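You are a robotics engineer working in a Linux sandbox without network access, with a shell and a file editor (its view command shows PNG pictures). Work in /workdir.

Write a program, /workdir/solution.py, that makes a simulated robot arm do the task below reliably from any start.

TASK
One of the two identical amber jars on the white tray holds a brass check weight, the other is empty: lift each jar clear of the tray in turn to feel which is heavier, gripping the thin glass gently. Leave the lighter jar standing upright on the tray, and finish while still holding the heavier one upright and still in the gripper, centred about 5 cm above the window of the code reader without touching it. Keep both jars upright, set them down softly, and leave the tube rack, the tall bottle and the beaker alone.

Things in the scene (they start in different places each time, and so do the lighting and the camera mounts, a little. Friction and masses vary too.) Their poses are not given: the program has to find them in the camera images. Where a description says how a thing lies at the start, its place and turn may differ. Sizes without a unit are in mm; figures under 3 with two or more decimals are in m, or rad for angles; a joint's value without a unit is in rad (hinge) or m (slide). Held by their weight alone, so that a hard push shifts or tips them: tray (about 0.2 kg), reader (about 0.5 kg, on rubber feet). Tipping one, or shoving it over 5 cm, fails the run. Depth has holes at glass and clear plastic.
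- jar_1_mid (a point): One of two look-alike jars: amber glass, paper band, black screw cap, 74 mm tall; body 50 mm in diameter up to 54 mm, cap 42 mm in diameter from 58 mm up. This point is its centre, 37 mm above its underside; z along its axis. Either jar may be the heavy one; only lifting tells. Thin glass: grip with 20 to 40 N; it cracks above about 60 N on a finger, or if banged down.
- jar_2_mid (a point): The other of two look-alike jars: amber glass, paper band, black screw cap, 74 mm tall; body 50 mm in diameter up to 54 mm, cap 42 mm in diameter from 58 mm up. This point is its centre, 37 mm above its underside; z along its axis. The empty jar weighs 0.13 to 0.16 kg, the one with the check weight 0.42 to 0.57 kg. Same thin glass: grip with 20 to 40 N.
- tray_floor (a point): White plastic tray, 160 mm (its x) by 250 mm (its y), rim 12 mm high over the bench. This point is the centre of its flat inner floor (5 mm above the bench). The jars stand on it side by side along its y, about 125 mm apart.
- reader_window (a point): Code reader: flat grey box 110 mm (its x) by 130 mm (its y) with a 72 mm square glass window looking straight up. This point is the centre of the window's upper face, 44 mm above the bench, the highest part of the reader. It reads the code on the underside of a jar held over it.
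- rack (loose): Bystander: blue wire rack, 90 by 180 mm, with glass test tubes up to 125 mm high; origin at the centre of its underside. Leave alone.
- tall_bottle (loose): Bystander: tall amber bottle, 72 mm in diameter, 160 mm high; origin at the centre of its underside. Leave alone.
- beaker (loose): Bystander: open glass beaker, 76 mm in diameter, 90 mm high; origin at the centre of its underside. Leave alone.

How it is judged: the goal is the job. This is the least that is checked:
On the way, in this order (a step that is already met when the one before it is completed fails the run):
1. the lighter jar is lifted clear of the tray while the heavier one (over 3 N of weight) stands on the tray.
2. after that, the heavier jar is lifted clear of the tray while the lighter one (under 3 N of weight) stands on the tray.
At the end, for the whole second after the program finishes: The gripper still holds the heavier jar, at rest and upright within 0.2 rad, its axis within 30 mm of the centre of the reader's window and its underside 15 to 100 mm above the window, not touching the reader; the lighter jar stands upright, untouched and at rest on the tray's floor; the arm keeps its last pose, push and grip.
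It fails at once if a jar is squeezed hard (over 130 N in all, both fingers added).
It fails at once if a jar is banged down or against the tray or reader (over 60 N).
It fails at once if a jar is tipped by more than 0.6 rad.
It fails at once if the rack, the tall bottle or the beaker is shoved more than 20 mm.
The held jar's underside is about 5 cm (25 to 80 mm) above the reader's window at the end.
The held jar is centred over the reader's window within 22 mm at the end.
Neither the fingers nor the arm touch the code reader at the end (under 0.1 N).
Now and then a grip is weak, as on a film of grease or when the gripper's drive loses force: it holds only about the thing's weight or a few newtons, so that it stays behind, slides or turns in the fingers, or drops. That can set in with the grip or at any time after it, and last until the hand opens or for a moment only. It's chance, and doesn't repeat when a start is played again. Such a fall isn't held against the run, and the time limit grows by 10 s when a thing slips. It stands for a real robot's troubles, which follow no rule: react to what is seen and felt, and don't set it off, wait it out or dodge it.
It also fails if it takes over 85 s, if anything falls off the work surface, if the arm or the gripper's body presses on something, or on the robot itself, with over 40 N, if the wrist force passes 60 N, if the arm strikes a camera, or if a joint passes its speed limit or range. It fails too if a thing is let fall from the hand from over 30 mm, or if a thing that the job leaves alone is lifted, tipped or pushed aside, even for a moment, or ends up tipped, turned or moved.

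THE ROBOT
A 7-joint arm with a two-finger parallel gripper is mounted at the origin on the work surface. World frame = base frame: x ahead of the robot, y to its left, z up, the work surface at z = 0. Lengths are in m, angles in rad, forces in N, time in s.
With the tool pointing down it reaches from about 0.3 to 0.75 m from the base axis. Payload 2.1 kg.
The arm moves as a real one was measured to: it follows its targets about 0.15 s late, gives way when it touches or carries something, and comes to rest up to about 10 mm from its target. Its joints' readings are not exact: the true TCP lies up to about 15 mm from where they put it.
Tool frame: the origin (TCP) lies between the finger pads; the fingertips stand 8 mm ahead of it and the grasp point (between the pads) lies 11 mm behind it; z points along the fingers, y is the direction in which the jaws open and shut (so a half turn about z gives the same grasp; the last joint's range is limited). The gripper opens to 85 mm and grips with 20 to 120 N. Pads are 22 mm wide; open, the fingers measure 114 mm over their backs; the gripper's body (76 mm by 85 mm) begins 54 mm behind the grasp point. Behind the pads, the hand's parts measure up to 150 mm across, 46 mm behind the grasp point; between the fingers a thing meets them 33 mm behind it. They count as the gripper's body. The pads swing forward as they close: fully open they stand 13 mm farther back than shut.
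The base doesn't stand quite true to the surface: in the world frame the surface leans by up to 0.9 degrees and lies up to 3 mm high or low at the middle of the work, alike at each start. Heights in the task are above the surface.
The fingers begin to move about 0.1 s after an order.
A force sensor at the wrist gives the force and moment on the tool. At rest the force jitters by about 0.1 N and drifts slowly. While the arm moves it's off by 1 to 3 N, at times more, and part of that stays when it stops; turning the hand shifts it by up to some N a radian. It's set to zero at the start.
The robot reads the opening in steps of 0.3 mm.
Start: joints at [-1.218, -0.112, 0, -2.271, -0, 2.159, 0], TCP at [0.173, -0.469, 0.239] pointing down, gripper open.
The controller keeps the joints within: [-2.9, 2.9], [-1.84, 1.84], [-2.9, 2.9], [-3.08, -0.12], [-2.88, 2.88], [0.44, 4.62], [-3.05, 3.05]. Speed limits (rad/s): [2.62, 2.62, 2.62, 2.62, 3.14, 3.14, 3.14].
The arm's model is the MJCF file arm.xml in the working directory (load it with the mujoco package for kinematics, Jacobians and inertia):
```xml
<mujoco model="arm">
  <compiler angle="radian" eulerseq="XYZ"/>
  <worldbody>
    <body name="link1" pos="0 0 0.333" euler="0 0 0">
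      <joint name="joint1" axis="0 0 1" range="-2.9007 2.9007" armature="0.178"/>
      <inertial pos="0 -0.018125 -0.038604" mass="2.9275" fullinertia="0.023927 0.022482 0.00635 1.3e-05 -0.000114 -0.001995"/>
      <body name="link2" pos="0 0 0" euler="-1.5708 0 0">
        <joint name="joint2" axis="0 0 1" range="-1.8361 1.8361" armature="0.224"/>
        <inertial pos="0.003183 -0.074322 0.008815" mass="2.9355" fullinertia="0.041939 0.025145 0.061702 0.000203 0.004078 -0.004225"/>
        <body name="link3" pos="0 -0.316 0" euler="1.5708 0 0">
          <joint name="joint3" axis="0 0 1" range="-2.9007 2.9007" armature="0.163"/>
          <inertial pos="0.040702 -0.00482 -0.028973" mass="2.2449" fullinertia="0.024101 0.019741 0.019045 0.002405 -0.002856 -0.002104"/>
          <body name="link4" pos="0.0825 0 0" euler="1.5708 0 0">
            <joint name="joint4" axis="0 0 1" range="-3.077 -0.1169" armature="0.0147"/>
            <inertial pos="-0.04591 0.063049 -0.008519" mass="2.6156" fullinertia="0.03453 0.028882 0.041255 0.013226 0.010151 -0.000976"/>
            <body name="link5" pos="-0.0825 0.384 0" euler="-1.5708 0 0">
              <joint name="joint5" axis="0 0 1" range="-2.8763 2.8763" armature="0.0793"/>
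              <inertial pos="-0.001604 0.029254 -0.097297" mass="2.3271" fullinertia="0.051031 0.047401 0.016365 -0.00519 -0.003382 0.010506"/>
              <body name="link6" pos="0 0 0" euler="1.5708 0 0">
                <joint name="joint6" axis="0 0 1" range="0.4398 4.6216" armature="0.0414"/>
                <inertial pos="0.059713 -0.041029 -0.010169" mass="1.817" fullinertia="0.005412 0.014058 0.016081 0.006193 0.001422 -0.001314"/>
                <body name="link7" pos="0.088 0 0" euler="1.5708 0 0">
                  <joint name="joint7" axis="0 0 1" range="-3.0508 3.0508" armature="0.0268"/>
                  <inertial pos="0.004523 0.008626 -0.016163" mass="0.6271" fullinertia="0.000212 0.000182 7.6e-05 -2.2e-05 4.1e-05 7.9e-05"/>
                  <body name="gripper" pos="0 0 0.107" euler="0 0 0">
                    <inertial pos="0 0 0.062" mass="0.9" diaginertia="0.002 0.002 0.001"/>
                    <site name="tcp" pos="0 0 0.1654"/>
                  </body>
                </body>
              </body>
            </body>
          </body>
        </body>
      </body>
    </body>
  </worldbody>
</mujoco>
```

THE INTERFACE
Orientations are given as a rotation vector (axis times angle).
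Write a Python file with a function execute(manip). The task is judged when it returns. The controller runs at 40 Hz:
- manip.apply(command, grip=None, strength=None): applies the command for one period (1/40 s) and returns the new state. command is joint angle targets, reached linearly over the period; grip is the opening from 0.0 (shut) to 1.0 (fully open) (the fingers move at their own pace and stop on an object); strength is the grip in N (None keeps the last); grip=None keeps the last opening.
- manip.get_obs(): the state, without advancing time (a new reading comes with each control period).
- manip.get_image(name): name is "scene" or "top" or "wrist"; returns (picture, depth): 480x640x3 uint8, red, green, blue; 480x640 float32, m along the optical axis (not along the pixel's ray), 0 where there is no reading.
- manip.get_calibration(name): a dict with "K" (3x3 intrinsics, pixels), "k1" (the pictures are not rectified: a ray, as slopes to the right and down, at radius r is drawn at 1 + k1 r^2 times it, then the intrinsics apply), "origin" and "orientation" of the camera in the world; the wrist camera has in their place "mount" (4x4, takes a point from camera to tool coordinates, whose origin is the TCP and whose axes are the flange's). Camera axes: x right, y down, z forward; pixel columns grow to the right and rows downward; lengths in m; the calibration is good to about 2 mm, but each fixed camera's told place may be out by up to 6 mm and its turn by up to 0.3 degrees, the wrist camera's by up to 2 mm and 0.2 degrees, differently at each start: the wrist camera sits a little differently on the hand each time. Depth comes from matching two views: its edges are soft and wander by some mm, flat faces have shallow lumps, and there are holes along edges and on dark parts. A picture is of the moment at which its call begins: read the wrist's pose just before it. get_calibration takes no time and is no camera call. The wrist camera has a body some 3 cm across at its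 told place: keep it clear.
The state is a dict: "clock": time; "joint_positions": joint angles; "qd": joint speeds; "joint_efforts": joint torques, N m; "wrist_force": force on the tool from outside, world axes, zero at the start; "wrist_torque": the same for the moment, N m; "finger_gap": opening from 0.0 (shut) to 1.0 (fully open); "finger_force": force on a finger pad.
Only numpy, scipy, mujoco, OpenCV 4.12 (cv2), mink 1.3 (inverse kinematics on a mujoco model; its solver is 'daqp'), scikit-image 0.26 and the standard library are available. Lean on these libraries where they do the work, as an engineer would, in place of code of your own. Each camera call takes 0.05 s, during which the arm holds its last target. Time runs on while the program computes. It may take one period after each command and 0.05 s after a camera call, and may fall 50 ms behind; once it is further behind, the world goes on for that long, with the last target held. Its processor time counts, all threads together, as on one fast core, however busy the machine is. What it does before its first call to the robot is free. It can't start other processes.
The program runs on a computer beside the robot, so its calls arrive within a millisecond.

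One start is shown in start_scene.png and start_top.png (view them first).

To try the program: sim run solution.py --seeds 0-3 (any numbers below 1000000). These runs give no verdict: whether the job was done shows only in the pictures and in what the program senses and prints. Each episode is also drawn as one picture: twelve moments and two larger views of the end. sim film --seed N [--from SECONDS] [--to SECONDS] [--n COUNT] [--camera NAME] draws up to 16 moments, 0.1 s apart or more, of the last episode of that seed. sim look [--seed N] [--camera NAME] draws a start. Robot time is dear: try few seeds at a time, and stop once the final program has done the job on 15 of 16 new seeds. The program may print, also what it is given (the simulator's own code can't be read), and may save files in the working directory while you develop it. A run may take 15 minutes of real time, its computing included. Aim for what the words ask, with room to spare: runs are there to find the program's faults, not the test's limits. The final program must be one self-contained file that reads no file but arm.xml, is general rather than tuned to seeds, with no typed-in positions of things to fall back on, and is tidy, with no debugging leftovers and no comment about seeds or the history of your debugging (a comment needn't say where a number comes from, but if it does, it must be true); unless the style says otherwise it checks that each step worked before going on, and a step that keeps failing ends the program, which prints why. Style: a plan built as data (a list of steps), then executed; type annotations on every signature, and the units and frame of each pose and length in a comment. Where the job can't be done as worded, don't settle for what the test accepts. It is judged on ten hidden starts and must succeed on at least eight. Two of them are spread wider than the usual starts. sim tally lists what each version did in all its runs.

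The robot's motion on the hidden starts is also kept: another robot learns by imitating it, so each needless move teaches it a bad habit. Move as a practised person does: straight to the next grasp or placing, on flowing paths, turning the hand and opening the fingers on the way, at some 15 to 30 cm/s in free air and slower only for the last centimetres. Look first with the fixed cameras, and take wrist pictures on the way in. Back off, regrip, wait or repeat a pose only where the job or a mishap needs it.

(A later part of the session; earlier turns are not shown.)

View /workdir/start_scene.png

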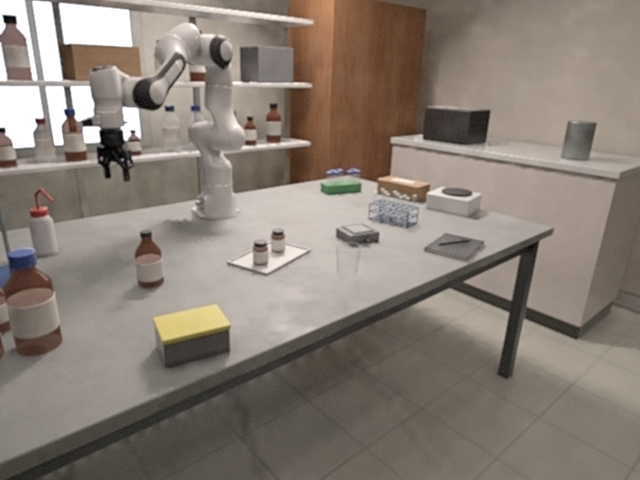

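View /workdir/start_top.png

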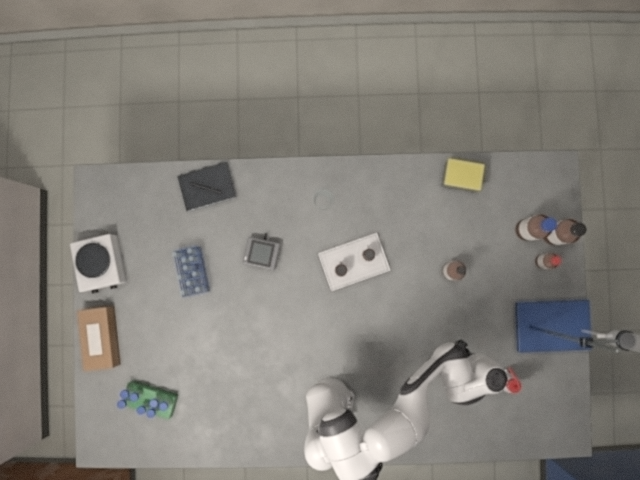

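```bash
cd /workdir; cat > exp.py <<'E'
import numpy as np, pickle, cv2, mujoco, mink, time
from scipy.spatial.transform import Rotation as Rot
M=mujoco.MjModel.from_xml_path('arm.xml'); D=mujoco.MjData(M)
def fk(q):
    D.qpos[:]=q; mujoco.mj_kinematics(M,D); T=np.eye(4);T[:3,:3]=D.site_xmat[0].reshape(3,3);T[:3,3]=D.site_xpos[0];return T
def rays(c):
    K=c['K'];v,u=np.mgrid[:480,:640].astype(np.float32);x=(u-K[0,2])/K[0,0];y=(v-K[1,2])/K[1,1]
    a,b=x,y
    for _ in range(4):
        f=1+c['k1']*(a*a+b*b);a,b=x/f,y/f
    return np.stack([a,b,a*0+1],-1)
def execute(m):
    log=[];pics=[];o=m.get_obs()
    c=m.get_calibration('top');im,dp=m.get_image('top')
    P=(rays(c)*dp[...,None])@Rot.from_rotvec(c['orientation']).as_matrix().T+c['origin']
    k=(dp>0)&(P[...,2]>.045)&(P[...,2]<.1)&(P[...,0]>.35)&(P[...,0]<.7)&(abs(P[...,1])<.33)&(im.max(2)<110)
    n,l,st,ce=cv2.connectedComponentsWithStats(k.astype(np.uint8))
    J=[P[l==i].mean(0) for i in range(1,n) if st[i,4]>50]; print(J)
    n,l,st,ce=cv2.connectedComponentsWithStats((dp==0).astype(np.uint8))
    for i in range(1,n):
        if 300<st[i,4]<430 and st[i,2]<28 and st[i,3]<28:
            ring=(cv2.dilate((l==i).astype(np.uint8),np.ones((5,5)))>0)&(dp>0); r=P[ring].mean(0);print(r)
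            if r[2]<.05 and abs(r[1])<.35:R=r
    wc=m.get_calibration('wrist');wr=rays(wc)
    cfg=mink.Configuration(M);q0=o['joint_positions'].copy();cfg.update(q0)
    ft=mink.FrameTask('tcp','site',1,1);pt=mink.PostureTask(M,cost=np.array([0,0,.05,0,0,0,0]));pt.set_target(q0)
    T=fk(q0);print(T);S=dict(p=T[:3,3].copy(),y=np.arctan2(T[1,0],T[0,0]),o=o)
    def step(p,y,g=None,tag=''):
        Rm=Rot.from_euler('z',y).as_matrix()@np.diag([1,-1,-1.])
        ft.set_target(mink.SE3.from_rotation_and_translation(mink.SO3.from_matrix(Rm),p))
        for _ in range(2): cfg.integrate_inplace(mink.solve_ik(cfg,[ft,pt],1,'daqp',1e-6,limits=[]),1)
        S['o']=m.apply(cfg.q.copy(),g,30.);log.append((S['o'],cfg.q.copy(),p.copy(),tag));S['p']=p;S['y']=y
    def pic():
        o=m.get_obs();pics.append((o,fk(o['joint_positions']),m.get_image('wrist')));return pics[-1]
    def go(p,dur,y=None,g=None,tag='',snaps=()):
        p0,y0=S['p'],S['y'];y=y0 if y is None else y;n=int(dur*40)
        for i in range(1,n+1):
            s=i/n;s=s**3*(10-15*s+6*s*s);step(p0+(np.array(p)-p0)*s,y0+(y-y0)*s,g,tag)
            if i in [int(n*f) for f in snaps]:pic()
    j=min(J,key=lambda p:p[1])
    go([j[0],j[1],.2],2.8,0,tag='fly',snaps=(.6,.8));go(S['p'],.6,tag='rest');pic()
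    go([j[0],j[1],.11],.8,tag='down',snaps=(.6,));go(S['p'],.6,tag='rest');o,T,(im,dp)=pic()
    C=T@wc['mount'];P=(wr*dp[...,None])@C[:3,:3].T+C[:3,3]
    k=(dp>0)&(np.linalg.norm(P[...,:2]-j[:2],axis=2)<.05)&(P[...,2]>.06)&(P[...,2]<.1)
    z=np.percentile(P[k][:,2],60);k&=abs(P[...,2]-z)<.003;cap=P[k].mean(0);print('cap',cap,k.sum(),'err',T[:3,3]-S['p'])
    g=cap-[0,0,.036]-(T[:3,3]-S['p'])
    go(g,1,tag='down');go(g,.6,tag='rest');pic();go(g,1.2,g=0.,tag='close');pic()
    go(g+[0,0,.03],.6,tag='lift');go(S['p'],1,tag='rest');pic()
    go(g-[0,0,.003],1.2,tag='lower');go(S['p'],.6,tag='rest');pic();go(S['p'],.8,g=1.,tag='open');pic()
    go(g,.4,tag='rest');go(g,1.,g=0.,tag='close');go(g+[0,0,.1],.9,tag='lift');pic()
    go([R[0],R[1],g[2]+.09],2.5,tag='carry',snaps=(.4,.5,.6,.7,.85));go(S['p'],1,tag='rest');pic()
    pickle.dump(dict(log=log,pics=pics,wc=wc,R=R,J=J),open('data/exp.pkl','wb'))
E
sim run exp.py --seeds 1-1; ls pics
cat > v2.py <<'E'
import pickle,cv2,numpy as np
from exp import fk
d=pickle.load(open('data/exp.pkl','rb'))
np.set_printoptions(precision=1,suppress=True,linewidth=200)
for o,q,p,t in d['log'][::3]:
    x=fk(o['joint_positions'])[:3,3]
    print(f"{o['clock']:.2f} {t:6}",p*1e3,(x-p)*1e3,o['wrist_force'],f"{o['finger_gap']*85:.1f} {o['finger_force']:.1f}",(o['joint_positions']-q)*1e3)
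ims=[cv2.resize(p[2][0][...,::-1],(480,360)) for p in d['pics']]
ims+=[ims[0]*0]*(-len(ims)%4)
cv2.imwrite('o1.png',np.vstack([np.hstack(ims[i:i+4]) for i in range(0,len(ims),4)]))
ims=[]
for p in d['pics']:
    dp=p[2][1];c=cv2.applyColorMap(np.uint8(np.clip((dp-.08)/.3,0,1)*255),cv2.COLORMAP_JET);c[dp==0]=0;ims.append(cv2.resize(c,(480,360)))
ims+=[ims[0]*0]*(-len(ims)%4)
cv2.imwrite('o2.png',np.vstack([np.hstack(ims[i:i+4]) for i in range(0,len(ims),4)]))
E
python v2.py > o.txt; head -c 29000 o.txt
```

View /workdir/o1.png

View /workdir/o2.png

```text
seed 1: ran (19.92 s, 0.12 s of it while the program computed)
  peaks (forces smoothed over 0.04 s; joint_speed as a share of its limit): {'wrist_N': 10.57, 'joint_speed': 0.26}
  printed:
    [array([ 0.53798876, -0.21104499,  0.06436328]), array([ 0.46948866, -0.09955833,  0.05799193])]
    [0.59649289 0.30480382 0.03073809]
    [[ 3.45551949e-01 -9.38399581e-01 -2.78228474e-04  1.72618265e-01]
     [-9.38399251e-01 -3.45552061e-01  7.87108059e-04 -4.68767827e-01]
     [-8.34764295e-04 -1.08973325e-05 -9.99999652e-01  2.39006512e-01]
     [ 0.00000000e+00  0.00000000e+00  0.00000000e+00  1.00000000e+00]]
    cap [ 0.54290225 -0.23246308  0.08193367] 4891 err [-0.0028428   0.00243999 -0.00196453]
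seed 1 drawn, picture: /workdir/pics/film_9_1.png
1 run
film_9_1.png
0.20 fly    [ 172.6 -468.8  239. ] [-0. -0.  0.] [-0.1 -0.1 -0.2] 85.1 0.0 [-0.   0.6 -0.   0.9 -0.  -1.1 -0. ]
0.28 fly    [ 172.8 -468.7  239. ] [-0.2 -0.1  0. ] [-0.1 -0.2 -0.3] 85.1 0.0 [-0.4  0.7 -0.   1.1  0.  -1.2  0.2]
0.35 fly    [ 173.4 -468.2  238.9] [-0.8 -0.6  0.1] [-0.   0.2  0.3] 85.1 0.0 [-1.9  1.2 -0.   1.8 -0.  -1.4  0.8]
0.42 fly    [ 174.9 -467.2  238.8] [-2.3 -1.5  0.1] [-0.   0.1 -0.1] 85.1 0.0 [-5.4  2.3  0.   3.3  0.  -2.   2.2]
0.50 fly    [ 177.4 -465.4  238.5] [-4.7 -3.1  0.3] [-0.1  0.1  0.4] 85.1 0.0 [-11.3   4.3   0.4   5.9   0.   -3.    4.6]
0.57 fly    [ 181.1 -462.8  238.1] [-7.3 -5.   0.3] [-0.1  0.1  0.7] 85.1 0.0 [-18.5   7.1   1.2   9.4   0.   -4.4   8.1]
0.65 fly    [ 186.2 -459.2  237.6] [-9.9 -7.1  0.3] [-0.4 -0.  -0.4] 85.1 0.0 [-26.   10.7   2.4  13.7   0.   -6.3  12.9]
0.72 fly    [ 192.8 -454.5  236.9] [-12.2  -9.2   0.1] [-0.7 -0.4 -1.4] 85.1 0.0 [-33.5  15.1   3.9  18.6   0.   -8.8  18.9]
0.80 fly    [ 200.9 -448.8  236. ] [-14.3 -11.4  -0.1] [-0.6 -0.6  0.2] 85.1 0.0 [-41.3  19.9   5.7  23.8   0.  -11.7  26.2]
0.88 fly    [ 210.4 -442.1  235. ] [-16.5 -13.7  -0.5] [-0.7 -0.3  0.1] 85.1 0.0 [-49.2  24.9   7.5  29.1   0.  -15.1  34.5]
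0.95 fly    [ 221.5 -434.3  233.8] [-18.6 -15.9  -0.9] [-0.1 -0.2 -0. ] 85.1 0.0 [-57.4  29.6   9.4  33.9  -0.  -18.8  41.7]
1.02 fly    [ 233.9 -425.5  232.5] [-20.8 -17.9  -1.3] [-0.8 -0.6 -0.2] 85.1 0.0 [-65.6  33.2  11.2  37.7   0.  -22.9  47.6]
1.10 fly    [ 247.7 -415.8  231. ] [-23.1 -19.6  -1.3] [-1.4 -0.3 -0.3] 85.1 0.0 [-73.6  34.2  13.   39.6  -0.  -27.2  52.7]
1.18 fly    [ 262.6 -405.3  229.4] [-25.3 -20.7  -1. ] [-1.6 -0.4 -1.5] 85.1 0.0 [-81.   32.6  14.7  39.2  -0.  -31.7  57.3]
1.25 fly    [ 278.6 -394.   227.7] [-27.4 -21.3  -0.5] [-0.  -0.2  0.2] 85.1 0.0 [-87.5  28.3  16.6  36.6  -0.  -36.4  61.7]
1.32 fly    [ 295.4 -382.1  225.9] [-29.3 -21.5   0.2] [0.3 0.3 0.6] 85.1 0.0 [-93.   22.1  18.3  32.2   0.  -40.4  65.8]
1.40 fly    [ 312.9 -369.8  224. ] [-30.9 -21.8   0.8] [ 1.   0.4 -0.5] 85.1 0.0 [-97.2  14.8  19.8  25.9   0.  -41.8  69.8]
1.48 fly    [ 330.9 -357.1  222.1] [-32.3 -21.7   1.5] [1.  1.1 0.1] 85.1 0.0 [-100.1    5.2   21.1   16.9   -0.   -41.1   73.4]
1.55 fly    [ 349.2 -344.2  220.2] [-33.7 -21.    2.7] [0.2 0.8 0. ] 85.1 0.0 [-101.4   -7.6   22.1    5.3   -0.   -39.6   76.8]
1.62 fly    [ 367.5 -331.3  218.2] [-35.1 -19.8   4.3] [-0.5  1.5 -0.9] 85.1 0.0 [-101.3  -22.8   22.9   -8.2    0.   -37.5   80. ]
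1.70 fly    [ 385.7 -318.4  216.3] [-36.4 -18.4   5.6] [-0.6 -0.3 -0.2] 85.1 0.0 [-99.6 -38.4  23.3 -23.6   0.  -33.   82.7]
1.77 fly    [ 403.6 -305.9  214.3] [-37.7 -16.6   5.8] [-0.8  1.3 -0. ] 85.1 0.0 [-96.7 -52.2  23.6 -40.6   0.  -25.6  85.1]
1.85 fly    [ 420.9 -293.7  212.5] [-38.3 -15.    5.6] [0.9 1.5 2.6] 85.1 0.0 [-92.8 -62.4  23.7 -54.5   0.  -18.5  86.7]
1.98 fly    [ 437.4 -282.   210.7] [-27.8  -6.6   4.1] [2.1 2.8 0.4] 85.1 0.0 [-64.4 -55.7  23.9 -52.9  -0.  -10.3  78.7]
2.05 fly    [ 453.1 -270.9  209.1] [-31.7  -9.7   3.9] [0.1 1.  0.2] 85.1 0.0 [-72.2 -61.1  23.9 -61.    0.   -8.4  81.9]
2.12 fly    [ 467.6 -260.7  207.5] [-34.6 -12.8   4. ] [-0.7  1.3  0. ] 85.1 0.0 [-78.4 -65.8  23.9 -67.6   0.   -5.9  78.8]
2.20 fly    [ 481.  -251.3  206.1] [-34.3 -13.2   4.4] [ 1.   1.2 -1.2] 85.1 0.0 [-76.9 -68.   23.9 -70.9   0.   -3.4  76.5]
2.27 fly    [ 493.  -242.8  204.8] [-31.7 -11.    4.5] [1.9 1.3 1.1] 85.1 0.0 [-69.3 -67.1  23.8 -71.1   0.   -1.1  76. ]
2.35 fly    [ 503.5 -235.4  203.7] [-28.1  -8.    4.1] [0.8 1.7 0.7] 85.1 0.0 [-59.9 -63.6  23.9 -69.1  -0.    1.5  75.1]
2.42 fly    [ 512.6 -229.   202.7] [-24.5  -5.4   3.4] [ 0.8  0.8 -0. ] 85.1 0.0 [-51.6 -58.3  23.8 -65.5  -0.    4.1  72.1]
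2.55 fly    [ 520.2 -223.6  201.9] [-14.9   0.1   1.5] [ 1.2  2.1 -0.5] 85.1 0.0 [-34.7 -39.2  23.8 -47.2   0.    6.6  56.9]
2.62 fly    [ 526.2 -219.3  201.3] [-14.2  -0.8   0.7] [0.8 1.7 0.4] 85.1 0.0 [-35.4 -35.9  23.8 -45.7   0.    8.9  54.4]
2.70 fly    [ 530.9 -216.1  200.8] [-13.6  -2.    0.4] [0.3 0.3 0.5] 85.1 0.0 [-36.7 -33.6  23.7 -44.   -0.   10.7  48.1]
2.77 fly    [ 534.2 -213.7  200.4] [-11.8  -1.9   0.5] [-0.   0.8  0.7] 85.1 0.0 [-35.  -30.4  23.6 -40.3   0.   12.1  41.7]
2.85 fly    [ 536.3 -212.2  200.2] [-9.  -0.4  0.5] [1.  1.  0.2] 85.1 0.0 [-30.7 -26.3  23.7 -35.1   0.   13.   36.6]
2.92 fly    [ 537.5 -211.4  200.1] [-6.2  1.4  0.3] [0.2 1.2 0.3] 85.1 0.0 [-25.8 -21.5  23.6 -29.6   0.   13.4  32.5]
3.00 fly    [ 537.9 -211.1  200. ] [-4.   2.7 -0.1] [-0.   1.2  0.1] 85.1 0.0 [-21.8 -16.9  23.2 -24.7   0.   13.7  28.5]
3.08 fly    [ 538. -211.  200.] [-2.7  3.1 -0.4] [ 0.5  1.1 -0. ] 85.1 0.0 [-19.4 -13.4  22.2 -21.    0.   13.7  24.7]
3.15 rest   [ 538. -211.  200.] [-2.1  2.7 -0.7] [0.6 1.2 0.2] 85.1 0.0 [-18.7 -11.4  21.2 -19.    0.   13.7  21.6]
3.23 rest   [ 538. -211.  200.] [-2.1  2.  -0.6] [ 0.8  0.9 -0.2] 85.1 0.0 [-18.8 -10.9  20.2 -18.2   0.   13.7  19.3]
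3.30 rest   [ 538. -211.  200.] [-2.2  1.6 -0.6] [0.  0.7 0.1] 85.1 0.0 [-18.8 -10.9  19.5 -18.    0.   13.6  18.1]
3.38 rest   [ 538. -211.  200.] [-2.1  1.6 -0.5] [0.1 1.2 0. ] 85.1 0.0 [-18.7 -10.8  19.4 -17.9   0.   13.7  17.6]
3.45 rest   [ 538. -211.  200.] [-2.1  1.6 -0.5] [0.2 1.5 0.1] 85.1 0.0 [-18.6 -10.8  19.4 -17.8   0.   13.6  17.5]
3.52 rest   [ 538. -211.  200.] [-2.1  1.7 -0.5] [0.3 1.  0.2] 85.1 0.0 [-18.4 -10.8  19.5 -17.8   0.   13.7  17.5]
3.60 rest   [ 538. -211.  200.] [-2.   1.8 -0.5] [ 0.4  1.2 -0.2] 85.1 0.0 [-18.3 -10.9  19.5 -17.8   0.   13.7  17.4]
3.67 rest   [ 538. -211.  200.] [-2.1  1.8 -0.5] [0.4 1.  0.2] 85.1 0.0 [-18.4 -10.8  19.5 -17.8   0.   13.7  17.4]
3.80 down   [ 538.  -211.   199.4] [-2.1  1.7  0.1] [ 0.5  1.2 -0. ] 85.1 0.0 [-18.4 -11.6  19.4 -17.2   0.   12.2  17.4]
3.88 down   [ 538.  -211.   195.6] [-2.1  1.7  3.9] [0.5 1.6 0. ] 85.1 0.0 [-18.4 -16.3  19.4 -13.2  -0.    3.4  17.4]
3.95 down   [ 538.  -211.   187.5] [-2.2  1.8 11.6] [0.1 1.  0. ] 85.1 0.0 [-18.4 -26.2  19.5  -4.9   0.  -15.4  17.4]
4.03 down   [ 538.  -211.   175.2] [-2.7  2.  21.4] [-0.5  1.2  0.9] 85.1 0.0 [-18.4 -38.8  19.4   6.6  -0.  -43.7  17.4]
4.10 down   [ 538.  -211.   160.3] [-4.3  2.7 30.1] [-0.   1.2  1.2] 85.1 0.0 [-18.4 -50.5  19.4  17.5   0.1 -76.6  17.4]
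4.17 down   [ 538.  -211.   144.6] [-5.6  3.2 34.4] [0.6 0.9 1.5] 85.1 0.0 [-18.4 -58.   19.4  21.8   0.  -96.6  17.4]
4.30 down   [ 538.  -211.   130.3] [-6.6  3.7 21.3] [ 1.1  1.2 -1. ] 85.1 0.0 [-18.4 -39.5  19.4  11.9   0.  -76.   17.3]
4.38 down   [ 538.  -211.   119.3] [-6.4  3.7 17.4] [1.  0.9 0.2] 85.1 0.0 [-18.4 -32.6  19.3  11.4   0.1 -71.7  17.1]
4.45 down   [ 538.  -211.   112.7] [-5.5  3.4 13. ] [0.2 0.9 0. ] 85.1 0.0 [-18.4 -23.6  19.2  11.3   0.  -62.2  17. ]
4.53 down   [ 538.  -211.   110.2] [-4.9  3.1  6.7] [ 1.6  1.5 -0.3] 85.1 0.0 [-18.4 -11.8  19.1   9.5  -0.  -47.7  16.9]
4.60 rest   [ 538. -211.  110.] [-4.4  3.   0.8] [ 1.   0.8 -0.5] 85.1 0.0 [-18.4  -0.8  19.2   7.8   0.  -34.   16.9]
4.67 rest   [ 538. -211.  110.] [-3.9  2.8 -2. ] [ 0.5  0.6 -0.9] 85.1 0.0 [-18.4   4.9  19.1   7.6   0.  -26.9  16.9]
4.75 rest   [ 538. -211.  110.] [-3.4  2.6 -2.2] [0.6 1.4 0.7] 85.1 0.0 [-18.4   5.6  19.1   7.7   0.  -24.6  16.9]
4.83 rest   [ 538. -211.  110.] [-3.   2.5 -2. ] [0.6 1.3 0.2] 85.1 0.0 [-18.4   5.5  19.1   7.7   0.  -23.2  16.9]
4.90 rest   [ 538. -211.  110.] [-2.9  2.4 -2. ] [0.3 1.1 0.4] 85.1 0.0 [-18.4   5.5  19.1   7.7   0.  -22.8  16.9]
4.97 rest   [ 538. -211.  110.] [-2.9  2.4 -2. ] [0.4 1.  0.3] 85.1 0.0 [-18.4   5.5  19.1   7.7   0.  -22.8  16.9]
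5.05 rest   [ 538. -211.  110.] [-2.9  2.4 -2. ] [0.3 1.1 0.3] 85.1 0.0 [-18.4   5.6  19.1   7.7   0.  -22.6  16.9]
5.12 rest   [ 538. -211.  110.] [-2.9  2.4 -2. ] [0.5 1.  0.4] 85.1 0.0 [-18.4   5.6  19.1   7.7   0.  -22.7  16.9]
5.25 down   [ 538. -211.  110.] [-2.9  2.4 -2. ] [0.2 1.  0.1] 85.1 0.0 [-18.4   5.5  19.1   7.7   0.1 -22.7  16.9]
5.33 down   [ 538.1 -211.2  109.5] [-2.9  2.7 -1.4] [0.3 0.9 0.4] 85.1 0.0 [-18.1   4.3  19.2   7.4   0.  -23.6  17.2]
5.40 down   [ 538.3 -212.   107.5] [-3.2  3.4  0.6] [0.4 0.9 0.2] 85.1 0.0 [-17.   -0.6  19.1   6.2   0.  -27.3  18.3]
5.47 down   [ 538.8 -213.5  103.6] [-3.7  4.8  4.5] [0.3 1.2 0.1] 85.1 0.0 [-14.9 -10.2  19.    3.7   0.  -34.3  20.2]
5.55 down   [ 539.5 -215.8   97.7] [-4.6  6.5 10.2] [0.6 1.2 0.7] 85.1 0.0 [-11.8 -24.3  18.1  -0.3   0.  -44.3  22.6]
5.62 down   [ 540.5 -218.6   90.3] [-5.7  8.3 16. ] [0.1 1.5 0.9] 85.1 0.0 [ -7.8 -39.6  16.3  -5.9   0.  -53.6  24.9]
5.70 down   [ 541.5 -221.9   81.9] [-6.9  9.8 20.1] [0.2 1.  0.4] 85.1 0.0 [ -3.3 -51.9  13.5 -12.7   0.  -58.9  26.7]
5.78 down   [ 542.6 -225.2   73.2] [-8.3 10.8 21.4] [0.2 1.8 0.5] 85.1 0.0 [  1.2 -59.1   9.8 -20.4   0.1 -58.5  27.6]
5.85 down   [ 543.6 -228.3   65. ] [-9.7 11.4 20. ] [0.2 1.2 0. ] 85.1 0.0 [  5.5 -60.8   5.8 -28.1   0.1 -52.4  27.8]
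5.92 down   [ 544.5 -231.    58. ] [-10.6  11.4  16.8] [-0.4  1.6 -1.1] 85.1 0.0 [  8.8 -57.    1.9 -33.2   0.  -43.7  27.3]
6.00 down   [ 545.1 -233.    52.8] [-10.5  10.5  12.7] [-0.7  0.2  0. ] 85.1 0.0 [  9.9 -48.4  -0.4 -33.    0.  -35.   26. ]
6.08 down   [ 545.5 -234.3   49.6] [-9.6  8.9  8.4] [0.6 0.4 0.3] 85.1 0.0 [  9.1 -36.7  -1.5 -28.4   0.  -27.3  24.1]
6.15 down   [ 545.7 -234.8   48.1] [-8.4  7.   4.3] [ 0.6  1.2 -0.6] 85.1 0.0 [  7.2 -24.3  -1.7 -21.7   0.1 -21.3  21.9]
6.22 down   [ 545.7 -234.9   47.9] [-7.2  5.4  1.1] [ 0.4  1.5 -0.3] 85.1 0.0 [  5.6 -14.   -1.8 -14.9   0.  -17.4  20.1]
6.30 rest   [ 545.7 -234.9   47.9] [-6.2  4.6 -0.2] [ 0.5  0.9 -0.6] 85.1 0.0 [  4.9  -8.7  -1.7 -10.3   0.  -16.4  19.2]
6.38 rest   [ 545.7 -234.9   47.9] [-5.4  4.3  0. ] [-0.2  1.5  0.1] 85.1 0.0 [  5.   -7.6  -1.8  -8.1   0.  -16.4  19.1]
6.45 rest   [ 545.7 -234.9   47.9] [-4.7  3.9  0.5] [ 0.6  1.1 -0.1] 85.1 0.0 [  4.9  -7.6  -1.8  -6.7   0.  -16.4  19.1]
6.53 rest   [ 545.7 -234.9   47.9] [-4.4  3.8  0.8] [0.7 0.9 0. ] 85.1 0.0 [  4.9  -7.6  -1.7  -6.1   0.  -16.4  19.1]
6.60 rest   [ 545.7 -234.9   47.9] [-4.4  3.8  0.8] [ 0.6  1.3 -0.2] 85.1 0.0 [  4.9  -7.6  -1.7  -6.1  -0.  -16.4  19. ]
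6.67 rest   [ 545.7 -234.9   47.9] [-4.4  3.8  0.8] [ 0.5  1.  -0.2] 85.1 0.0 [  4.9  -7.6  -1.7  -6.1   0.1 -16.4  19. ]
6.75 rest   [ 545.7 -234.9   47.9] [-4.4  3.8  0.8] [ 0.5  1.2 -0.1] 85.1 0.0 [  5.   -7.7  -1.7  -6.1  -0.  -16.4  19. ]
6.83 rest   [ 545.7 -234.9   47.9] [-4.4  3.8  0.8] [0.3 1.2 0.2] 85.1 0.0 [  4.9  -7.6  -1.7  -6.2   0.  -16.4  19. ]
6.95 close  [ 545.7 -234.9   47.9] [-4.4  3.8  0.8] [ 0.5  1.3 -0.1] 85.1 0.0 [  5.   -7.6  -1.7  -6.1   0.  -16.4  19. ]
7.03 close  [ 545.7 -234.9   47.9] [-4.4  3.8  0.8] [0.2 1.2 0.1] 79.4 0.0 [  4.9  -7.6  -1.7  -6.1   0.  -16.4  19. ]
7.10 close  [ 545.7 -234.9   47.9] [-4.4  3.8  0.8] [ 0.5  1.  -0.1] 69.5 0.0 [  4.9  -7.6  -1.8  -6.1   0.  -16.4  19. ]
7.17 close  [ 545.7 -234.9   47.9] [-4.4  3.8  0.8] [ 0.6  1.2 -0. ] 58.7 0.0 [  4.9  -7.7  -1.7  -6.1   0.  -16.4  19. ]
7.25 close  [ 545.7 -234.9   47.9] [-4.3  3.6  0.9] [-5.5  4.5 16.5] 48.2 29.5 [  4.8  -7.7  -1.8  -5.8   0.  -16.1  18.9]
7.33 close  [ 545.7 -234.9   47.9] [-3.7  3.4  1.3] [0.2 1.6 4.2] 47.9 32.9 [  4.9  -7.5  -1.8  -4.7   0.  -16.1  18.8]
7.40 close  [ 545.7 -234.9   47.9] [-3.7  3.4  1.3] [-0.1  1.5  1.9] 47.9 32.6 [  4.9  -7.5  -1.8  -4.6   0.  -16.1  18.8]
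7.47 close  [ 545.7 -234.9   47.9] [-3.7  3.4  1.3] [-0.2  1.8  1.9] 47.9 32.5 [  4.8  -7.5  -1.8  -4.6   0.  -16.1  18.8]
7.55 close  [ 545.7 -234.9   47.9] [-3.7  3.4  1.3] [-0.2  1.7  1.7] 47.9 32.5 [  4.9  -7.5  -1.8  -4.6   0.  -16.1  18.9]
7.62 close  [ 545.7 -234.9   47.9] [-3.7  3.4  1.3] [-0.1  1.9  1.6] 47.9 32.5 [  4.9  -7.5  -1.8  -4.6   0.  -16.1  18.8]
7.70 close  [ 545.7 -234.9   47.9] [-3.7  3.4  1.3] [-0.1  1.6  1.7] 47.9 32.5 [  4.8  -7.5  -1.8  -4.6   0.  -16.1  18.8]
7.78 close  [ 545.7 -234.9   47.9] [-3.7  3.4  1.3] [-0.2  1.8  1.7] 47.9 32.5 [  4.8  -7.5  -1.8  -4.6   0.  -16.1  18.8]
7.85 close  [ 545.7 -234.9   47.9] [-3.7  3.4  1.3] [-0.3  1.8  1.7] 47.9 32.5 [  4.8  -7.5  -1.8  -4.6   0.  -16.1  18.8]
7.92 close  [ 545.7 -234.9   47.9] [-3.7  3.4  1.3] [-0.3  1.7  1.6] 47.9 32.5 [  4.9  -7.5  -1.9  -4.6   0.  -16.1  18.8]
8.00 close  [ 545.7 -234.9   47.9] [-3.7  3.4  1.3] [-0.3  1.8  1.9] 47.9 32.5 [  4.9  -7.5  -1.8  -4.6   0.  -16.1  18.9]
8.07 close  [ 545.7 -234.9   47.9] [-3.6  3.4  1.3] [-0.2  1.7  1.7] 47.9 32.5 [  4.9  -7.5  -1.8  -4.6  -0.  -16.1  18.8]
8.20 lift   [ 545.7 -234.9   48.4] [-3.7  3.4  0.8] [-0.1  1.8  1.6] 47.9 32.5 [  4.9  -6.5  -1.8  -4.6   0.  -15.2  18.8]
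8.28 lift   [ 545.7 -234.9   51. ] [-3.6  3.4 -1.8] [-0.5  1.7  1.6] 47.9 32.5 [  4.9  -1.2  -1.8  -4.3  -0.  -10.1  18.8]
8.35 lift   [ 545.7 -234.9   56.2] [-3.6  3.4 -6.9] [-0.6  1.8  0.6] 47.9 32.4 [ 4.9  9.1 -1.8 -3.9  0.  -0.  18.8]
8.43 lift   [ 545.7 -234.9   62.9] [ -3.3   3.3 -13.4] [ 0.1  0.8 -4.2] 47.9 31.9 [ 4.8 22.4 -1.8 -3.3 -0.  13.3 18.8]
8.50 lift   [ 545.7 -234.9   69.6] [ -2.6   2.9 -19.6] [ 0.2  1.3 -5.3] 47.9 31.8 [ 4.8 35.6 -1.8 -2.2  0.  26.7 18.8]
8.57 lift   [ 545.7 -234.9   74.8] [ -0.4   2.  -22.6] [ 0.5  1.2 -6. ] 47.9 31.8 [ 4.9 44.3 -1.8  1.3 -0.  37.1 18.8]
8.65 lift   [ 545.7 -234.9   77.4] [  2.6   0.7 -20.7] [ 0.4  1.1 -5.3] 47.9 31.8 [ 4.9 44.  -1.8  4.5  0.  42.2 18.7]
8.72 lift   [ 545.7 -234.9   77.9] [  4.6  -0.1 -15.6] [ 1.   0.9 -4.7] 47.9 31.8 [ 4.9 36.  -1.8  6.1  0.  38.7 18.7]
8.80 rest   [ 545.7 -234.9   77.9] [  5.   -0.3 -10.8] [ 0.5  0.8 -4.2] 47.9 31.8 [ 4.9 27.  -1.8  6.1  0.  31.4 18.8]
8.88 rest   [ 545.7 -234.9   77.9] [ 4.8 -0.2 -8.2] [ 0.3  0.8 -3.7] 47.9 31.8 [ 4.9 21.8 -1.8  6.2 -0.  25.6 18.7]
8.95 rest   [ 545.7 -234.9   77.9] [ 4.5 -0.1 -7.9] [ 0.6  1.  -5. ] 47.9 31.8 [ 4.8 20.9 -1.8  6.1  0.1 23.5 18.7]
9.03 rest   [ 545.7 -234.9   77.9] [ 4.   0.2 -8.2] [ 0.4  1.  -5. ] 47.9 31.8 [ 4.8 20.9 -1.8  5.6  0.  22.4 18.7]
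9.10 rest   [ 545.7 -234.9   77.9] [ 3.7  0.3 -8.4] [ 0.3  1.1 -4.9] 47.9 31.8 [ 4.9 20.8 -1.8  5.3  0.  22.  18.7]
9.18 rest   [ 545.7 -234.9   77.9] [ 3.7  0.3 -8.4] [ 0.7  0.8 -4.7] 47.9 31.8 [ 4.8 20.8 -1.8  5.3  0.  22.  18.7]
9.25 rest   [ 545.7 -234.9   77.9] [ 3.7  0.3 -8.4] [ 0.7  1.1 -4.7] 47.9 31.8 [ 4.8 20.8 -1.8  5.2  0.  21.9 18.8]
9.32 rest   [ 545.7 -234.9   77.9] [ 3.7  0.3 -8.4] [ 0.4  1.  -4.6] 47.9 31.8 [ 4.9 20.8 -1.8  5.3  0.  22.  18.7]
9.40 rest   [ 545.7 -234.9   77.9] [ 3.7  0.3 -8.4] [ 0.6  1.  -4.9] 47.9 31.8 [ 4.8 20.8 -1.8  5.3  0.  21.9 18.7]
9.47 rest   [ 545.7 -234.9   77.9] [ 3.7  0.3 -8.4] [ 0.5  0.9 -4.5] 47.9 31.8 [ 4.8 20.8 -1.8  5.3  0.  21.9 18.7]
9.55 rest   [ 545.7 -234.9   77.9] [ 3.7  0.3 -8.4] [ 0.6  1.1 -4.8] 47.9 31.8 [ 4.9 20.8 -1.8  5.2 -0.  21.9 18.7]
9.62 rest   [ 545.7 -234.9   77.9] [ 3.7  0.3 -8.4] [ 0.5  0.9 -4.6] 47.9 31.8 [ 4.8 20.8 -1.8  5.3 -0.  21.9 18.7]
9.70 rest   [ 545.7 -234.9   77.9] [ 3.7  0.3 -8.4] [ 0.4  1.  -4.6] 47.9 31.8 [ 4.8 20.8 -1.8  5.2  0.  22.  18.8]
9.82 lower  [ 545.7 -234.9   77.9] [ 3.7  0.3 -8.3] [ 0.4  1.  -4.7] 47.9 31.8 [ 4.9 20.8 -1.8  5.2  0.  21.9 18.8]
9.90 lower  [ 545.7 -234.9   77.6] [ 3.7  0.3 -8.1] [ 0.5  0.8 -4.6] 47.9 31.8 [ 4.8 20.3 -1.8  5.3 -0.  21.3 18.7]
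9.97 lower  [ 545.7 -234.9   76.7] [ 3.7  0.2 -7.2] [ 0.5  1.2 -4.7] 47.9 31.8 [ 4.8 18.6 -1.9  5.4 -0.  19.6 18.7]
10.05 lower  [ 545.7 -234.9   75.2] [ 3.6  0.3 -5.7] [ 0.7  1.2 -4.3] 47.9 31.8 [ 4.9 15.6 -1.8  5.4  0.  16.4 18.7]
10.12 lower  [ 545.7 -234.9   72.9] [ 3.2  0.5 -3.7] [ 0.7  1.  -4.1] 47.9 31.8 [ 4.8 11.2 -1.8  4.8 -0.  11.8 18.8]
10.20 lower  [ 545.7 -234.9   69.9] [ 2.4  0.8 -1.5] [ 0.9  0.9 -4. ] 47.9 31.8 [ 4.9  5.5 -1.9  3.3  0.   5.8 18.7]
10.28 lower  [ 545.7 -234.9   66.5] [1.  1.4 0.8] [ 0.7  0.5 -4.4] 47.9 31.8 [ 4.8 -1.1 -1.8  0.7  0.  -1.  18.7]
10.35 lower  [ 545.7 -234.9   62.7] [-0.6  2.1  3. ] [ 0.5  0.7 -4. ] 47.9 31.8 [ 4.8 -7.6 -1.8 -2.1  0.  -8.5 18.7]
10.43 lower  [ 545.7 -234.9   58.8] [-2.2  2.8  4.3] [ 0.4  1.1 -3.9] 47.9 31.8 [  4.9 -12.   -1.8  -3.8   0.  -16.2  18.7]
10.50 lower  [ 545.7 -234.9   55.1] [-3.7  3.4  4.6] [ 1.   0.9 -4.5] 47.9 31.8 [  4.9 -13.8  -1.8  -4.   -0.  -23.4  18.7]
10.57 lower  [ 545.7 -234.9   51.8] [-5.4  4.1  3.9] [ 0.3  1.1 -5. ] 47.9 31.8 [  4.9 -13.6  -1.8  -4.2  -0.  -29.8  18.7]
10.65 lower  [ 545.7 -234.9   49.1] [-6.6  4.6  2.6] [ 0.5  1.  -4.8] 47.9 31.8 [  4.9 -11.9  -1.8  -4.5   0.  -32.2  18.7]
10.72 lower  [ 545.7 -234.9   47. ] [-6.6  4.7  2.3] [-0.4  1.3 -0.5] 47.9 32.0 [  4.8 -11.3  -1.8  -4.3   0.  -32.3  18.8]
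10.80 lower  [ 545.7 -234.9   45.7] [-5.9  4.3  3.6] [-1.5  1.9  3.3] 47.9 32.7 [  4.8 -13.1  -1.8  -3.8   0.  -32.3  18.7]
10.88 lower  [ 545.7 -234.9   45.1] [-5.7  4.2  4.3] [-0.6  1.8  1.7] 47.9 32.5 [  4.8 -14.4  -1.9  -3.9  -0.  -32.8  18.7]
10.95 lower  [ 545.7 -234.9   44.9] [-5.7  4.2  4.4] [-0.8  2.1  2.6] 47.9 32.5 [  4.8 -14.7  -1.8  -3.9   0.  -33.1  18.7]
11.03 rest   [ 545.7 -234.9   44.9] [-5.7  4.2  4.4] [-0.6  2.1  2.6] 47.9 32.6 [  4.8 -14.7  -1.8  -3.9  -0.  -33.1  18.8]
11.10 rest   [ 545.7 -234.9   44.9] [-5.8  4.2  4.4] [-0.8  1.8  2.7] 47.9 32.6 [  4.8 -14.7  -1.8  -4.    0.  -33.1  18.8]
11.18 rest   [ 545.7 -234.9   44.9] [-5.7  4.2  4.4] [-0.8  1.9  2.5] 47.9 32.6 [  4.8 -14.7  -1.8  -3.9  -0.  -33.2  18.7]
11.25 rest   [ 545.7 -234.9   44.9] [-5.7  4.2  4.4] [-0.8  2.   2.7] 47.9 32.6 [  4.8 -14.7  -1.8  -3.9   0.  -33.1  18.7]
11.32 rest   [ 545.7 -234.9   44.9] [-5.7  4.3  4.4] [-0.6  1.7  2.6] 47.9 32.6 [  4.8 -14.7  -1.8  -3.9   0.  -33.2  18.7]
11.40 rest   [ 545.7 -234.9   44.9] [-5.7  4.2  4.4] [-0.8  1.9  2.8] 47.9 32.6 [  4.8 -14.7  -1.8  -3.9  -0.  -33.2  18.8]
11.47 rest   [ 545.7 -234.9   44.9] [-5.7  4.2  4.4] [-1.   1.8  2.6] 47.9 32.6 [  4.8 -14.8  -1.8  -3.9  -0.  -33.1  18.7]
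11.55 rest   [ 545.7 -234.9   44.9] [-5.7  4.2  4.4] [-0.6  2.   2.6] 47.9 32.6 [  4.8 -14.7  -1.8  -3.9   0.1 -33.1  18.8]
11.68 open   [ 545.7 -234.9   44.9] [-5.7  4.2  4.4] [-0.6  1.8  2.7] 47.9 32.6 [  4.8 -14.7  -1.8  -3.9  -0.  -33.1  18.7]
11.75 open   [ 545.7 -234.9   44.9] [-5.7  4.3  4.2] [0.4 1.2 0.4] 50.5 0.0 [  4.8 -14.4  -1.8  -3.9  -0.  -32.8  18.7]
11.82 open   [ 545.7 -234.9   44.9] [-5.4  4.1  3.1] [0.6 1.  0.2] 61.0 0.0 [  4.8 -12.   -1.8  -4.    0.  -28.8  18.7]
11.90 open   [ 545.7 -234.9   44.9] [-5.2  4.   2.1] [0.4 1.3 0.3] 71.5 0.0 [  4.8  -9.7  -1.8  -3.9   0.  -25.8  18.7]
11.97 open   [ 545.7 -234.9   44.9] [-5.1  4.   1.5] [ 0.4  0.8 -0. ] 81.4 0.0 [  4.8  -8.6  -1.8  -3.9   0.1 -24.1  18.7]
12.05 open   [ 545.7 -234.9   44.9] [-5.   4.   1.5] [0.5 0.8 0.2] 85.1 0.0 [  4.8  -8.4  -1.8  -3.9   0.1 -23.6  18.7]
12.12 open   [ 545.7 -234.9   44.9] [-4.9  3.9  1.5] [0.7 0.7 0.1] 85.1 0.0 [  4.8  -8.4  -1.8  -3.9   0.  -23.3  18.7]
12.20 open   [ 545.7 -234.9   44.9] [-4.9  3.9  1.5] [ 0.5  1.1 -0.1] 85.1 0.0 [  4.8  -8.4  -1.8  -3.9  -0.  -23.3  18.7]
12.28 open   [ 545.7 -234.9   44.9] [-4.9  3.9  1.5] [0.5 0.8 0.1] 85.1 0.0 [  4.8  -8.4  -1.8  -3.9   0.  -23.2  18.8]
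12.35 open   [ 545.7 -234.9   44.9] [-4.9  3.9  1.5] [0.6 0.8 0.2] 85.1 0.0 [  4.8  -8.4  -1.8  -3.9   0.1 -23.2  18.7]
12.43 open   [ 545.7 -234.9   44.9] [-4.9  3.9  1.5] [0.4 0.9 0.2] 85.1 0.0 [  4.8  -8.4  -1.8  -3.9   0.  -23.2  18.7]
12.55 rest   [ 545.7 -234.9   45. ] [-4.9  3.9  1.4] [0.4 0.9 0.2] 85.1 0.0 [  4.8  -8.1  -1.8  -3.9   0.  -22.9  18.8]
12.62 rest   [ 545.7 -234.9   45.7] [-4.9  3.9  0.7] [0.5 1.  0.2] 85.1 0.0 [  4.8  -6.7  -1.8  -3.8   0.  -21.6  18.8]
12.70 rest   [ 545.7 -234.9   46.7] [-4.9  3.9 -0.3] [0.4 1.  0.4] 85.1 0.0 [  4.8  -4.6  -1.8  -3.7   0.  -19.6  18.8]
12.78 rest   [ 545.7 -234.9   47.6] [-4.8  3.9 -1.2] [0.4 1.1 0.1] 85.1 0.0 [  4.8  -2.9  -1.8  -3.6  -0.  -17.8  18.7]
12.85 rest   [ 545.7 -234.9   47.9] [-4.6  3.7 -1.3] [0.6 1.3 0.3] 85.1 0.0 [  4.8  -2.3  -1.8  -3.   -0.  -17.3  18.8]
12.93 close  [ 545.7 -234.9   47.9] [-4.2  3.6 -1. ] [0.7 0.9 0.4] 85.1 0.0 [  4.8  -2.3  -1.8  -2.2   0.  -17.3  18.8]
13.00 close  [ 545.7 -234.9   47.9] [-3.9  3.4 -0.7] [0.6 0.7 0.1] 82.5 0.0 [  4.8  -2.3  -1.9  -1.7  -0.  -17.3  18.8]
13.07 close  [ 545.7 -234.9   47.9] [-3.8  3.4 -0.7] [0.4 1.3 0.3] 72.9 0.0 [  4.8  -2.3  -1.8  -1.4   0.  -17.3  18.7]
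13.15 close  [ 545.7 -234.9   47.9] [-3.8  3.4 -0.7] [0.3 0.9 0.1] 62.4 0.0 [  4.8  -2.2  -1.8  -1.4   0.  -17.3  18.7]
13.22 close  [ 545.7 -234.9   47.9] [-3.8  3.4 -0.6] [0.5 2.5 2.3] 51.3 1.5 [  4.8  -2.3  -1.8  -1.4  -0.  -17.3  18.7]
13.30 close  [ 545.7 -234.9   47.9] [-3.1  3.2  0. ] [ 1.3  0.8 -3.5] 48.2 32.1 [  4.7  -2.9  -1.7  -0.6   0.  -17.   18.7]
13.38 close  [ 545.7 -234.9   47.9] [-3.3  3.2 -0.2] [0.2 1.9 0.3] 48.2 32.6 [  4.7  -2.5  -1.7  -0.6   0.  -17.   18.7]
13.45 close  [ 545.7 -234.9   47.9] [-3.3  3.2 -0.2] [0.2 1.3 0.6] 48.2 32.7 [  4.7  -2.6  -1.7  -0.7   0.  -17.   18.7]
13.53 close  [ 545.7 -234.9   47.9] [-3.3  3.2 -0.2] [0.2 1.7 0.5] 48.2 32.7 [  4.7  -2.6  -1.7  -0.7  -0.  -17.   18.7]
13.60 close  [ 545.7 -234.9   47.9] [-3.3  3.2 -0.2] [0.2 1.7 0.8] 48.2 32.7 [  4.7  -2.5  -1.7  -0.7   0.  -17.1  18.7]
13.68 close  [ 545.7 -234.9   47.9] [-3.3  3.2 -0.2] [0.  1.6 0.8] 48.2 32.7 [  4.7  -2.5  -1.7  -0.6   0.  -17.1  18.7]
13.75 close  [ 545.7 -234.9   47.9] [-3.3  3.2 -0.2] [0.1 1.6 0.8] 48.2 32.7 [  4.7  -2.6  -1.7  -0.7   0.  -17.   18.7]
13.82 close  [ 545.7 -234.9   47.9] [-3.3  3.2 -0.2] [0.  1.8 0.5] 48.2 32.7 [  4.7  -2.6  -1.7  -0.7   0.  -17.   18.7]
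13.90 lift   [ 545.7 -234.9   47.9] [-3.3  3.2 -0.2] [0.2 1.8 0.7] 48.2 32.7 [  4.7  -2.5  -1.7  -0.6   0.  -17.   18.7]
13.97 lift   [ 545.7 -234.9   49.1] [-3.2  3.2 -1.4] [0.6 1.4 0.8] 48.2 32.7 [  4.7  -0.2  -1.7  -0.5   0.  -14.8  18.7]
14.05 lift   [ 545.7 -234.9   53.3] [-3.2  3.2 -5.6] [0.3 1.8 0.6] 48.2 32.7 [ 4.7  8.3 -1.7 -0.2  0.  -6.5 18.7]
14.12 lift   [ 545.7 -234.9   61.4] [ -3.1   3.1 -13.6] [ 0.2  1.6 -1.9] 48.2 32.4 [ 4.7 24.5 -1.7  0.3 -0.   9.3 18.7]
14.20 lift   [ 545.7 -234.9   73.2] [ -2.6   2.9 -24.9] [ 0.3  1.5 -5. ] 48.2 32.0 [ 4.7 47.3 -1.7  0.7  0.  32.9 18.7]
14.28 lift   [ 545.7 -234.9   87.6] [ -0.3   2.  -36.7] [-0.2  1.2 -6.1] 48.2 32.0 [ 4.7 72.1 -1.7  1.9  0.  62.1 18.7]
14.35 lift   [ 545.7 -234.9  103.1] [  3.6   0.3 -44.5] [ 0.4  0.8 -6.3] 48.2 32.0 [ 4.7 89.8 -1.7  2.4 -0.  90.5 18.7]
14.43 lift   [ 545.7 -234.9  118.1] [  6.9  -1.1 -46.2] [ 1.1  0.8 -6.6] 48.2 32.0 [  4.7  94.7  -1.7   3.1   0.  102.2  18.6]
14.50 lift   [ 545.7 -234.9  130.8] [  8.8  -1.9 -41.5] [ 0.3  2.3 -6.8] 48.2 32.0 [ 4.7 86.2 -1.7  3.1 -0.  97.6 18.7]
14.57 lift   [ 545.7 -234.9  140.3] [  9.2  -2.  -32.2] [ 0.2  2.2 -4.2] 48.2 32.0 [ 4.7 67.8 -1.7  2.3 -0.  81.9 18.6]
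14.65 lift   [ 545.7 -234.9  145.7] [  8.1  -1.6 -21.1] [ 0.9  0.3 -2.9] 48.2 32.1 [ 4.7 45.  -1.7  0.8 -0.  61.2 18.7]
14.72 lift   [ 545.7 -234.9  147.7] [  6.3  -0.8 -11.1] [-0.   1.  -2.7] 48.2 32.1 [ 4.7 24.3 -1.7 -0.5 -0.  40.5 18.7]
14.85 carry  [ 545.7 -234.9  147.9] [ 4.1  0.1 -3.6] [ 0.2  1.4 -2.8] 48.2 32.1 [ 4.7  8.8 -1.7 -0.6 -0.  20.7 18.7]
14.93 carry  [ 545.8 -234.6  147.9] [ 3.1  0.2 -4.4] [ 0.3  0.8 -4.5] 48.2 32.1 [ 4.2  9.2 -1.7 -1.6  0.  19.3 18.2]
15.00 carry  [ 545.9 -233.2  147.9] [ 1.9 -0.6 -5.5] [ 0.7  0.6 -4.7] 48.2 32.0 [ 2.  10.2 -1.7 -2.6 -0.  18.7 16. ]
15.07 carry  [ 546.2 -230.3  147.8] [ 0.9 -3.3 -6.1] [ 0.6  1.1 -4.8] 48.2 32.0 [-2.8 12.5 -1.7 -0.4 -0.  17.4 11.2]
15.15 carry  [ 546.7 -225.2  147.7] [ 0.3 -8.1 -6.2] [ 0.2  0.2 -4.8] 48.2 32.0 [-10.9  16.4  -1.5   5.   -0.   15.3   3. ]
15.22 carry  [ 547.4 -217.8  147.6] [ -0.1 -14.2  -6.3] [ 0.2 -0.  -4.9] 48.2 32.0 [-22.   21.8  -0.2  12.8  -0.   12.3  -9.2]
15.30 carry  [ 548.3 -207.6  147.4] [ -0.2 -20.3  -6.9] [-0.3  0.3 -5. ] 48.2 32.0 [-33.7  28.9   1.5  22.1  -0.    8.4 -25.8]
15.38 carry  [ 549.5 -194.7  147.2] [  0.1 -25.8  -7.9] [ 1.1 -1.3 -4.9] 48.2 32.0 [-44.9  37.3   3.7  32.2  -0.    3.8 -44.5]
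15.45 carry  [ 551.  -179.   146.9] [  0.8 -30.7  -9.2] [-0.4 -0.5 -4.4] 48.2 32.0 [-55.7  46.3   6.2  42.4   0.   -1.3 -59.2]
15.53 carry  [ 552.7 -160.6  146.5] [  1.4 -35.1 -10.6] [-0.1  0.6 -4.6] 48.2 32.0 [-66.1  54.1   8.9  50.8   0.   -6.5 -71.1]
15.60 carry  [ 554.7 -139.6  146.1] [  1.7 -38.9 -11.2] [-0.1 -0.3 -5.2] 48.2 32.0 [-76.2  58.3  11.6  55.9   0.  -11.6 -81.7]
15.68 carry  [ 556.9 -116.2  145.7] [  1.5 -42.5 -11.1] [-0.3  0.6 -5.5] 48.2 32.0 [-86.   58.4  14.1  56.9   0.  -16.2 -91.4]
15.75 carry  [559.3 -90.8 145.2] [  0.8 -45.5 -10.5] [ 0.5  1.3 -6.5] 48.2 32.0 [ -95.2   54.7   16.5   53.7    0.   -19.9 -100.1]
15.82 carry  [561.9 -63.6 144.7] [ -0.2 -48.   -9.6] [ 0.7  0.5 -5.6] 48.2 32.0 [-103.2   48.    18.7   46.8    0.   -22.4 -107.7]
15.95 carry  [564.5 -35.  144.2] [ -0.9 -32.9  -8.8] [ 1.4  4.2 -4.4] 48.2 32.1 [-80.8  35.5  21.6  31.8   0.  -23.4 -85.2]
16.02 carry  [567.3  -5.4 143.6] [ -3.2 -41.9  -8.3] [-0.2  1.3 -4.6] 48.2 32.0 [ -97.1   26.6   21.7   20.9   -0.   -22.7 -101.7]
16.10 carry  [570.2  24.8 143.1] [ -5.2 -52.   -7.8] [-0.4 -1.9 -5.8] 48.2 32.0 [-114.6   16.2   21.8    7.3    0.   -20.1 -117. ]
16.23 carry  [573.   55.2 142.5] [ -7.1 -38.   -7. ] [-0.2  3.1 -5.2] 48.2 32.1 [-89.9   2.3  23.  -11.    0.  -13.7 -91.4]
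16.30 carry  [575.8  85.2 142. ] [-10.6 -42.   -6. ] [ 0.5  3.5 -4.8] 48.2 32.0 [-95.6 -15.4  23.7 -34.4  -0.   -6.1 -99.1]
16.38 carry  [578.6 114.5 141.4] [-13.7 -48.8  -4.2] [-0.   0.3 -4.2] 48.2 32.0 [-104.7  -35.8   23.8  -60.     0.     2.5 -107. ]
16.50 carry  [581.3 142.7 140.9] [-13.7 -34.8  -1.1] [-0.2 -0.4 -4.7] 48.2 32.0 [-78.1 -46.7  24.  -70.   -0.   12.7 -78.9]
16.57 carry  [583.8 169.4 140.4] [-14.1 -36.1  -0.4] [ 0.4  3.9 -4.6] 48.2 32.1 [-78.  -57.   24.1 -85.8  -0.   24.3 -80.1]
16.65 carry  [586.1 194.2 139.9] [-14.5 -40.7  -1.1] [ 0.   0.5 -4.5] 48.2 32.0 [ -82.9  -66.    24.  -103.5    0.    37.   -84.2]
16.73 carry  [588.2 216.8 139.5] [-13.6 -43.2  -1.9] [ 0.4  1.2 -5.2] 48.2 32.0 [ -85.   -71.4   24.1 -116.6    0.    50.1  -84.7]
16.85 carry  [590.1 237.  139.2] [-10.  -26.6  -3.1] [ 1.4  3.9 -5.4] 48.2 32.1 [ -59.3  -56.4   24.1 -101.2    0.    61.4  -58.7]
16.93 carry  [591.8 254.5 138.8] [-10.  -27.1  -4. ] [ 1.3  1.7 -4.3] 48.2 32.0 [ -58.7  -58.7   24.  -108.6    0.    68.2  -58.1]
17.00 carry  [593.1 269.2 138.6] [ -9.7 -27.4  -4.5] [ 0.5  0.9 -4.2] 48.2 32.0 [ -58.3  -59.5   24.1 -111.9    0.    70.2  -56.3]
17.07 carry  [594.3 281.2 138.3] [ -9.1 -24.9  -4.3] [ 0.3  0.6 -5.5] 48.2 32.0 [ -54.3  -57.3   24.1 -108.3    0.    69.   -51.3]
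17.15 carry  [595.1 290.4 138.2] [ -8.4 -19.9  -3.9] [ 1.4  2.3 -5. ] 48.2 32.0 [-47.  -51.8  24.  -99.1   0.   65.5 -43.6]
17.27 carry  [595.8 297.1 138. ] [-7.3 -7.3 -4.3] [ 0.1  2.6 -4.6] 48.2 32.1 [-29.7 -33.3  23.9 -70.5   0.   54.5 -26.1]
17.35 carry  [596.2 301.4 138. ] [-6.7 -5.8 -5.1] [ 0.3  1.6 -5.7] 48.2 32.0 [-26.7 -27.8  22.8 -63.5   0.   51.1 -23.4]
17.43 carry  [596.4 303.7 137.9] [-5.5 -5.  -5.8] [ 0.2  1.  -5.3] 48.2 32.0 [-24.9 -21.9  21.3 -55.4   0.   46.9 -21.4]
17.50 carry  [596.5 304.7 137.9] [-4.2 -3.8 -5.9] [ 0.8  1.2 -5.1] 48.2 32.0 [-23.  -16.1  20.3 -46.1   0.   42.4 -19.1]
17.57 carry  [596.5 304.8 137.9] [-3.4 -2.1 -5.9] [ 0.3  1.3 -4.8] 48.2 32.0 [-20.9 -11.3  19.9 -38.1   0.   38.4 -16.7]
17.65 rest   [596.5 304.8 137.9] [-2.9 -1.  -5.8] [ 0.3  1.1 -4.8] 48.2 32.0 [-19.3  -8.5  19.5 -33.   -0.   35.5 -15. ]
17.73 rest   [596.5 304.8 137.9] [-2.8 -0.7 -5.8] [ 0.4  1.6 -4.7] 48.2 32.0 [-18.6  -7.3  19.1 -30.7   0.   33.7 -14.4]
17.80 rest   [596.5 304.8 137.9] [-2.7 -0.9 -5.7] [ 0.1  1.2 -4.8] 48.2 32.0 [-18.6  -7.   18.8 -30.    0.   32.6 -14.3]
17.88 rest   [596.5 304.8 137.9] [-2.6 -1.3 -5.7] [ 0.4  0.8 -4.6] 48.2 32.0 [-18.6  -7.   18.3 -29.8   0.   32.1 -14.3]
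17.95 rest   [596.5 304.8 137.9] [-2.5 -1.5 -5.7] [ 0.4  1.2 -4.6] 48.2 32.0 [-18.6  -7.   17.9 -29.8   0.   31.9 -14.3]
18.02 rest   [596.5 304.8 137.9] [-2.5 -1.5 -5.7] [ 0.5  1.1 -4.7] 48.2 32.0 [-18.6  -7.   17.9 -29.8  -0.   31.8 -14.3]
18.10 rest   [596.5 304.8 137.9] [-2.6 -1.5 -5.7] [ 0.6  1.1 -4.6] 48.2 32.0 [-18.6  -7.   17.9 -29.8  -0.   31.8 -14.3]
18.18 rest   [596.5 304.8 137.9] [-2.6 -1.4 -5.7] [ 0.4  0.9 -4.7] 48.2 32.0 [-18.5  -7.   17.9 -29.8   0.   31.8 -14.3]
18.25 rest   [596.5 304.8 137.9] [-2.6 -1.5 -5.7] [ 0.6  1.  -4.5] 48.2 32.0 [-18.5  -7.   17.9 -29.8   0.   31.8 -14.3]
18.32 rest   [596.5 304.8 137.9] [-2.6 -1.4 -5.7] [ 0.3  1.1 -4.6] 48.2 32.0 [-18.5  -7.   17.9 -29.8   0.   31.8 -14.3]
18.40 rest   [596.5 304.8 137.9] [-2.6 -1.4 -5.7] [ 0.6  1.1 -4.8] 48.2 32.0 [-18.5  -7.   17.9 -29.8   0.   31.7 -14.3]
18.48 rest   [596.5 304.8 137.9] [-2.6 -1.5 -5.7] [ 0.4  1.1 -4.5] 48.2 32.0 [-18.5  -7.   17.9 -29.8  -0.   31.8 -14.3]
18.55 rest   [596.5 304.8 137.9] [-2.6 -1.4 -5.7] [ 0.4  1.2 -4.7] 48.2 32.0 [-18.5  -7.   17.9 -29.7   0.   31.8 -14.3]
```

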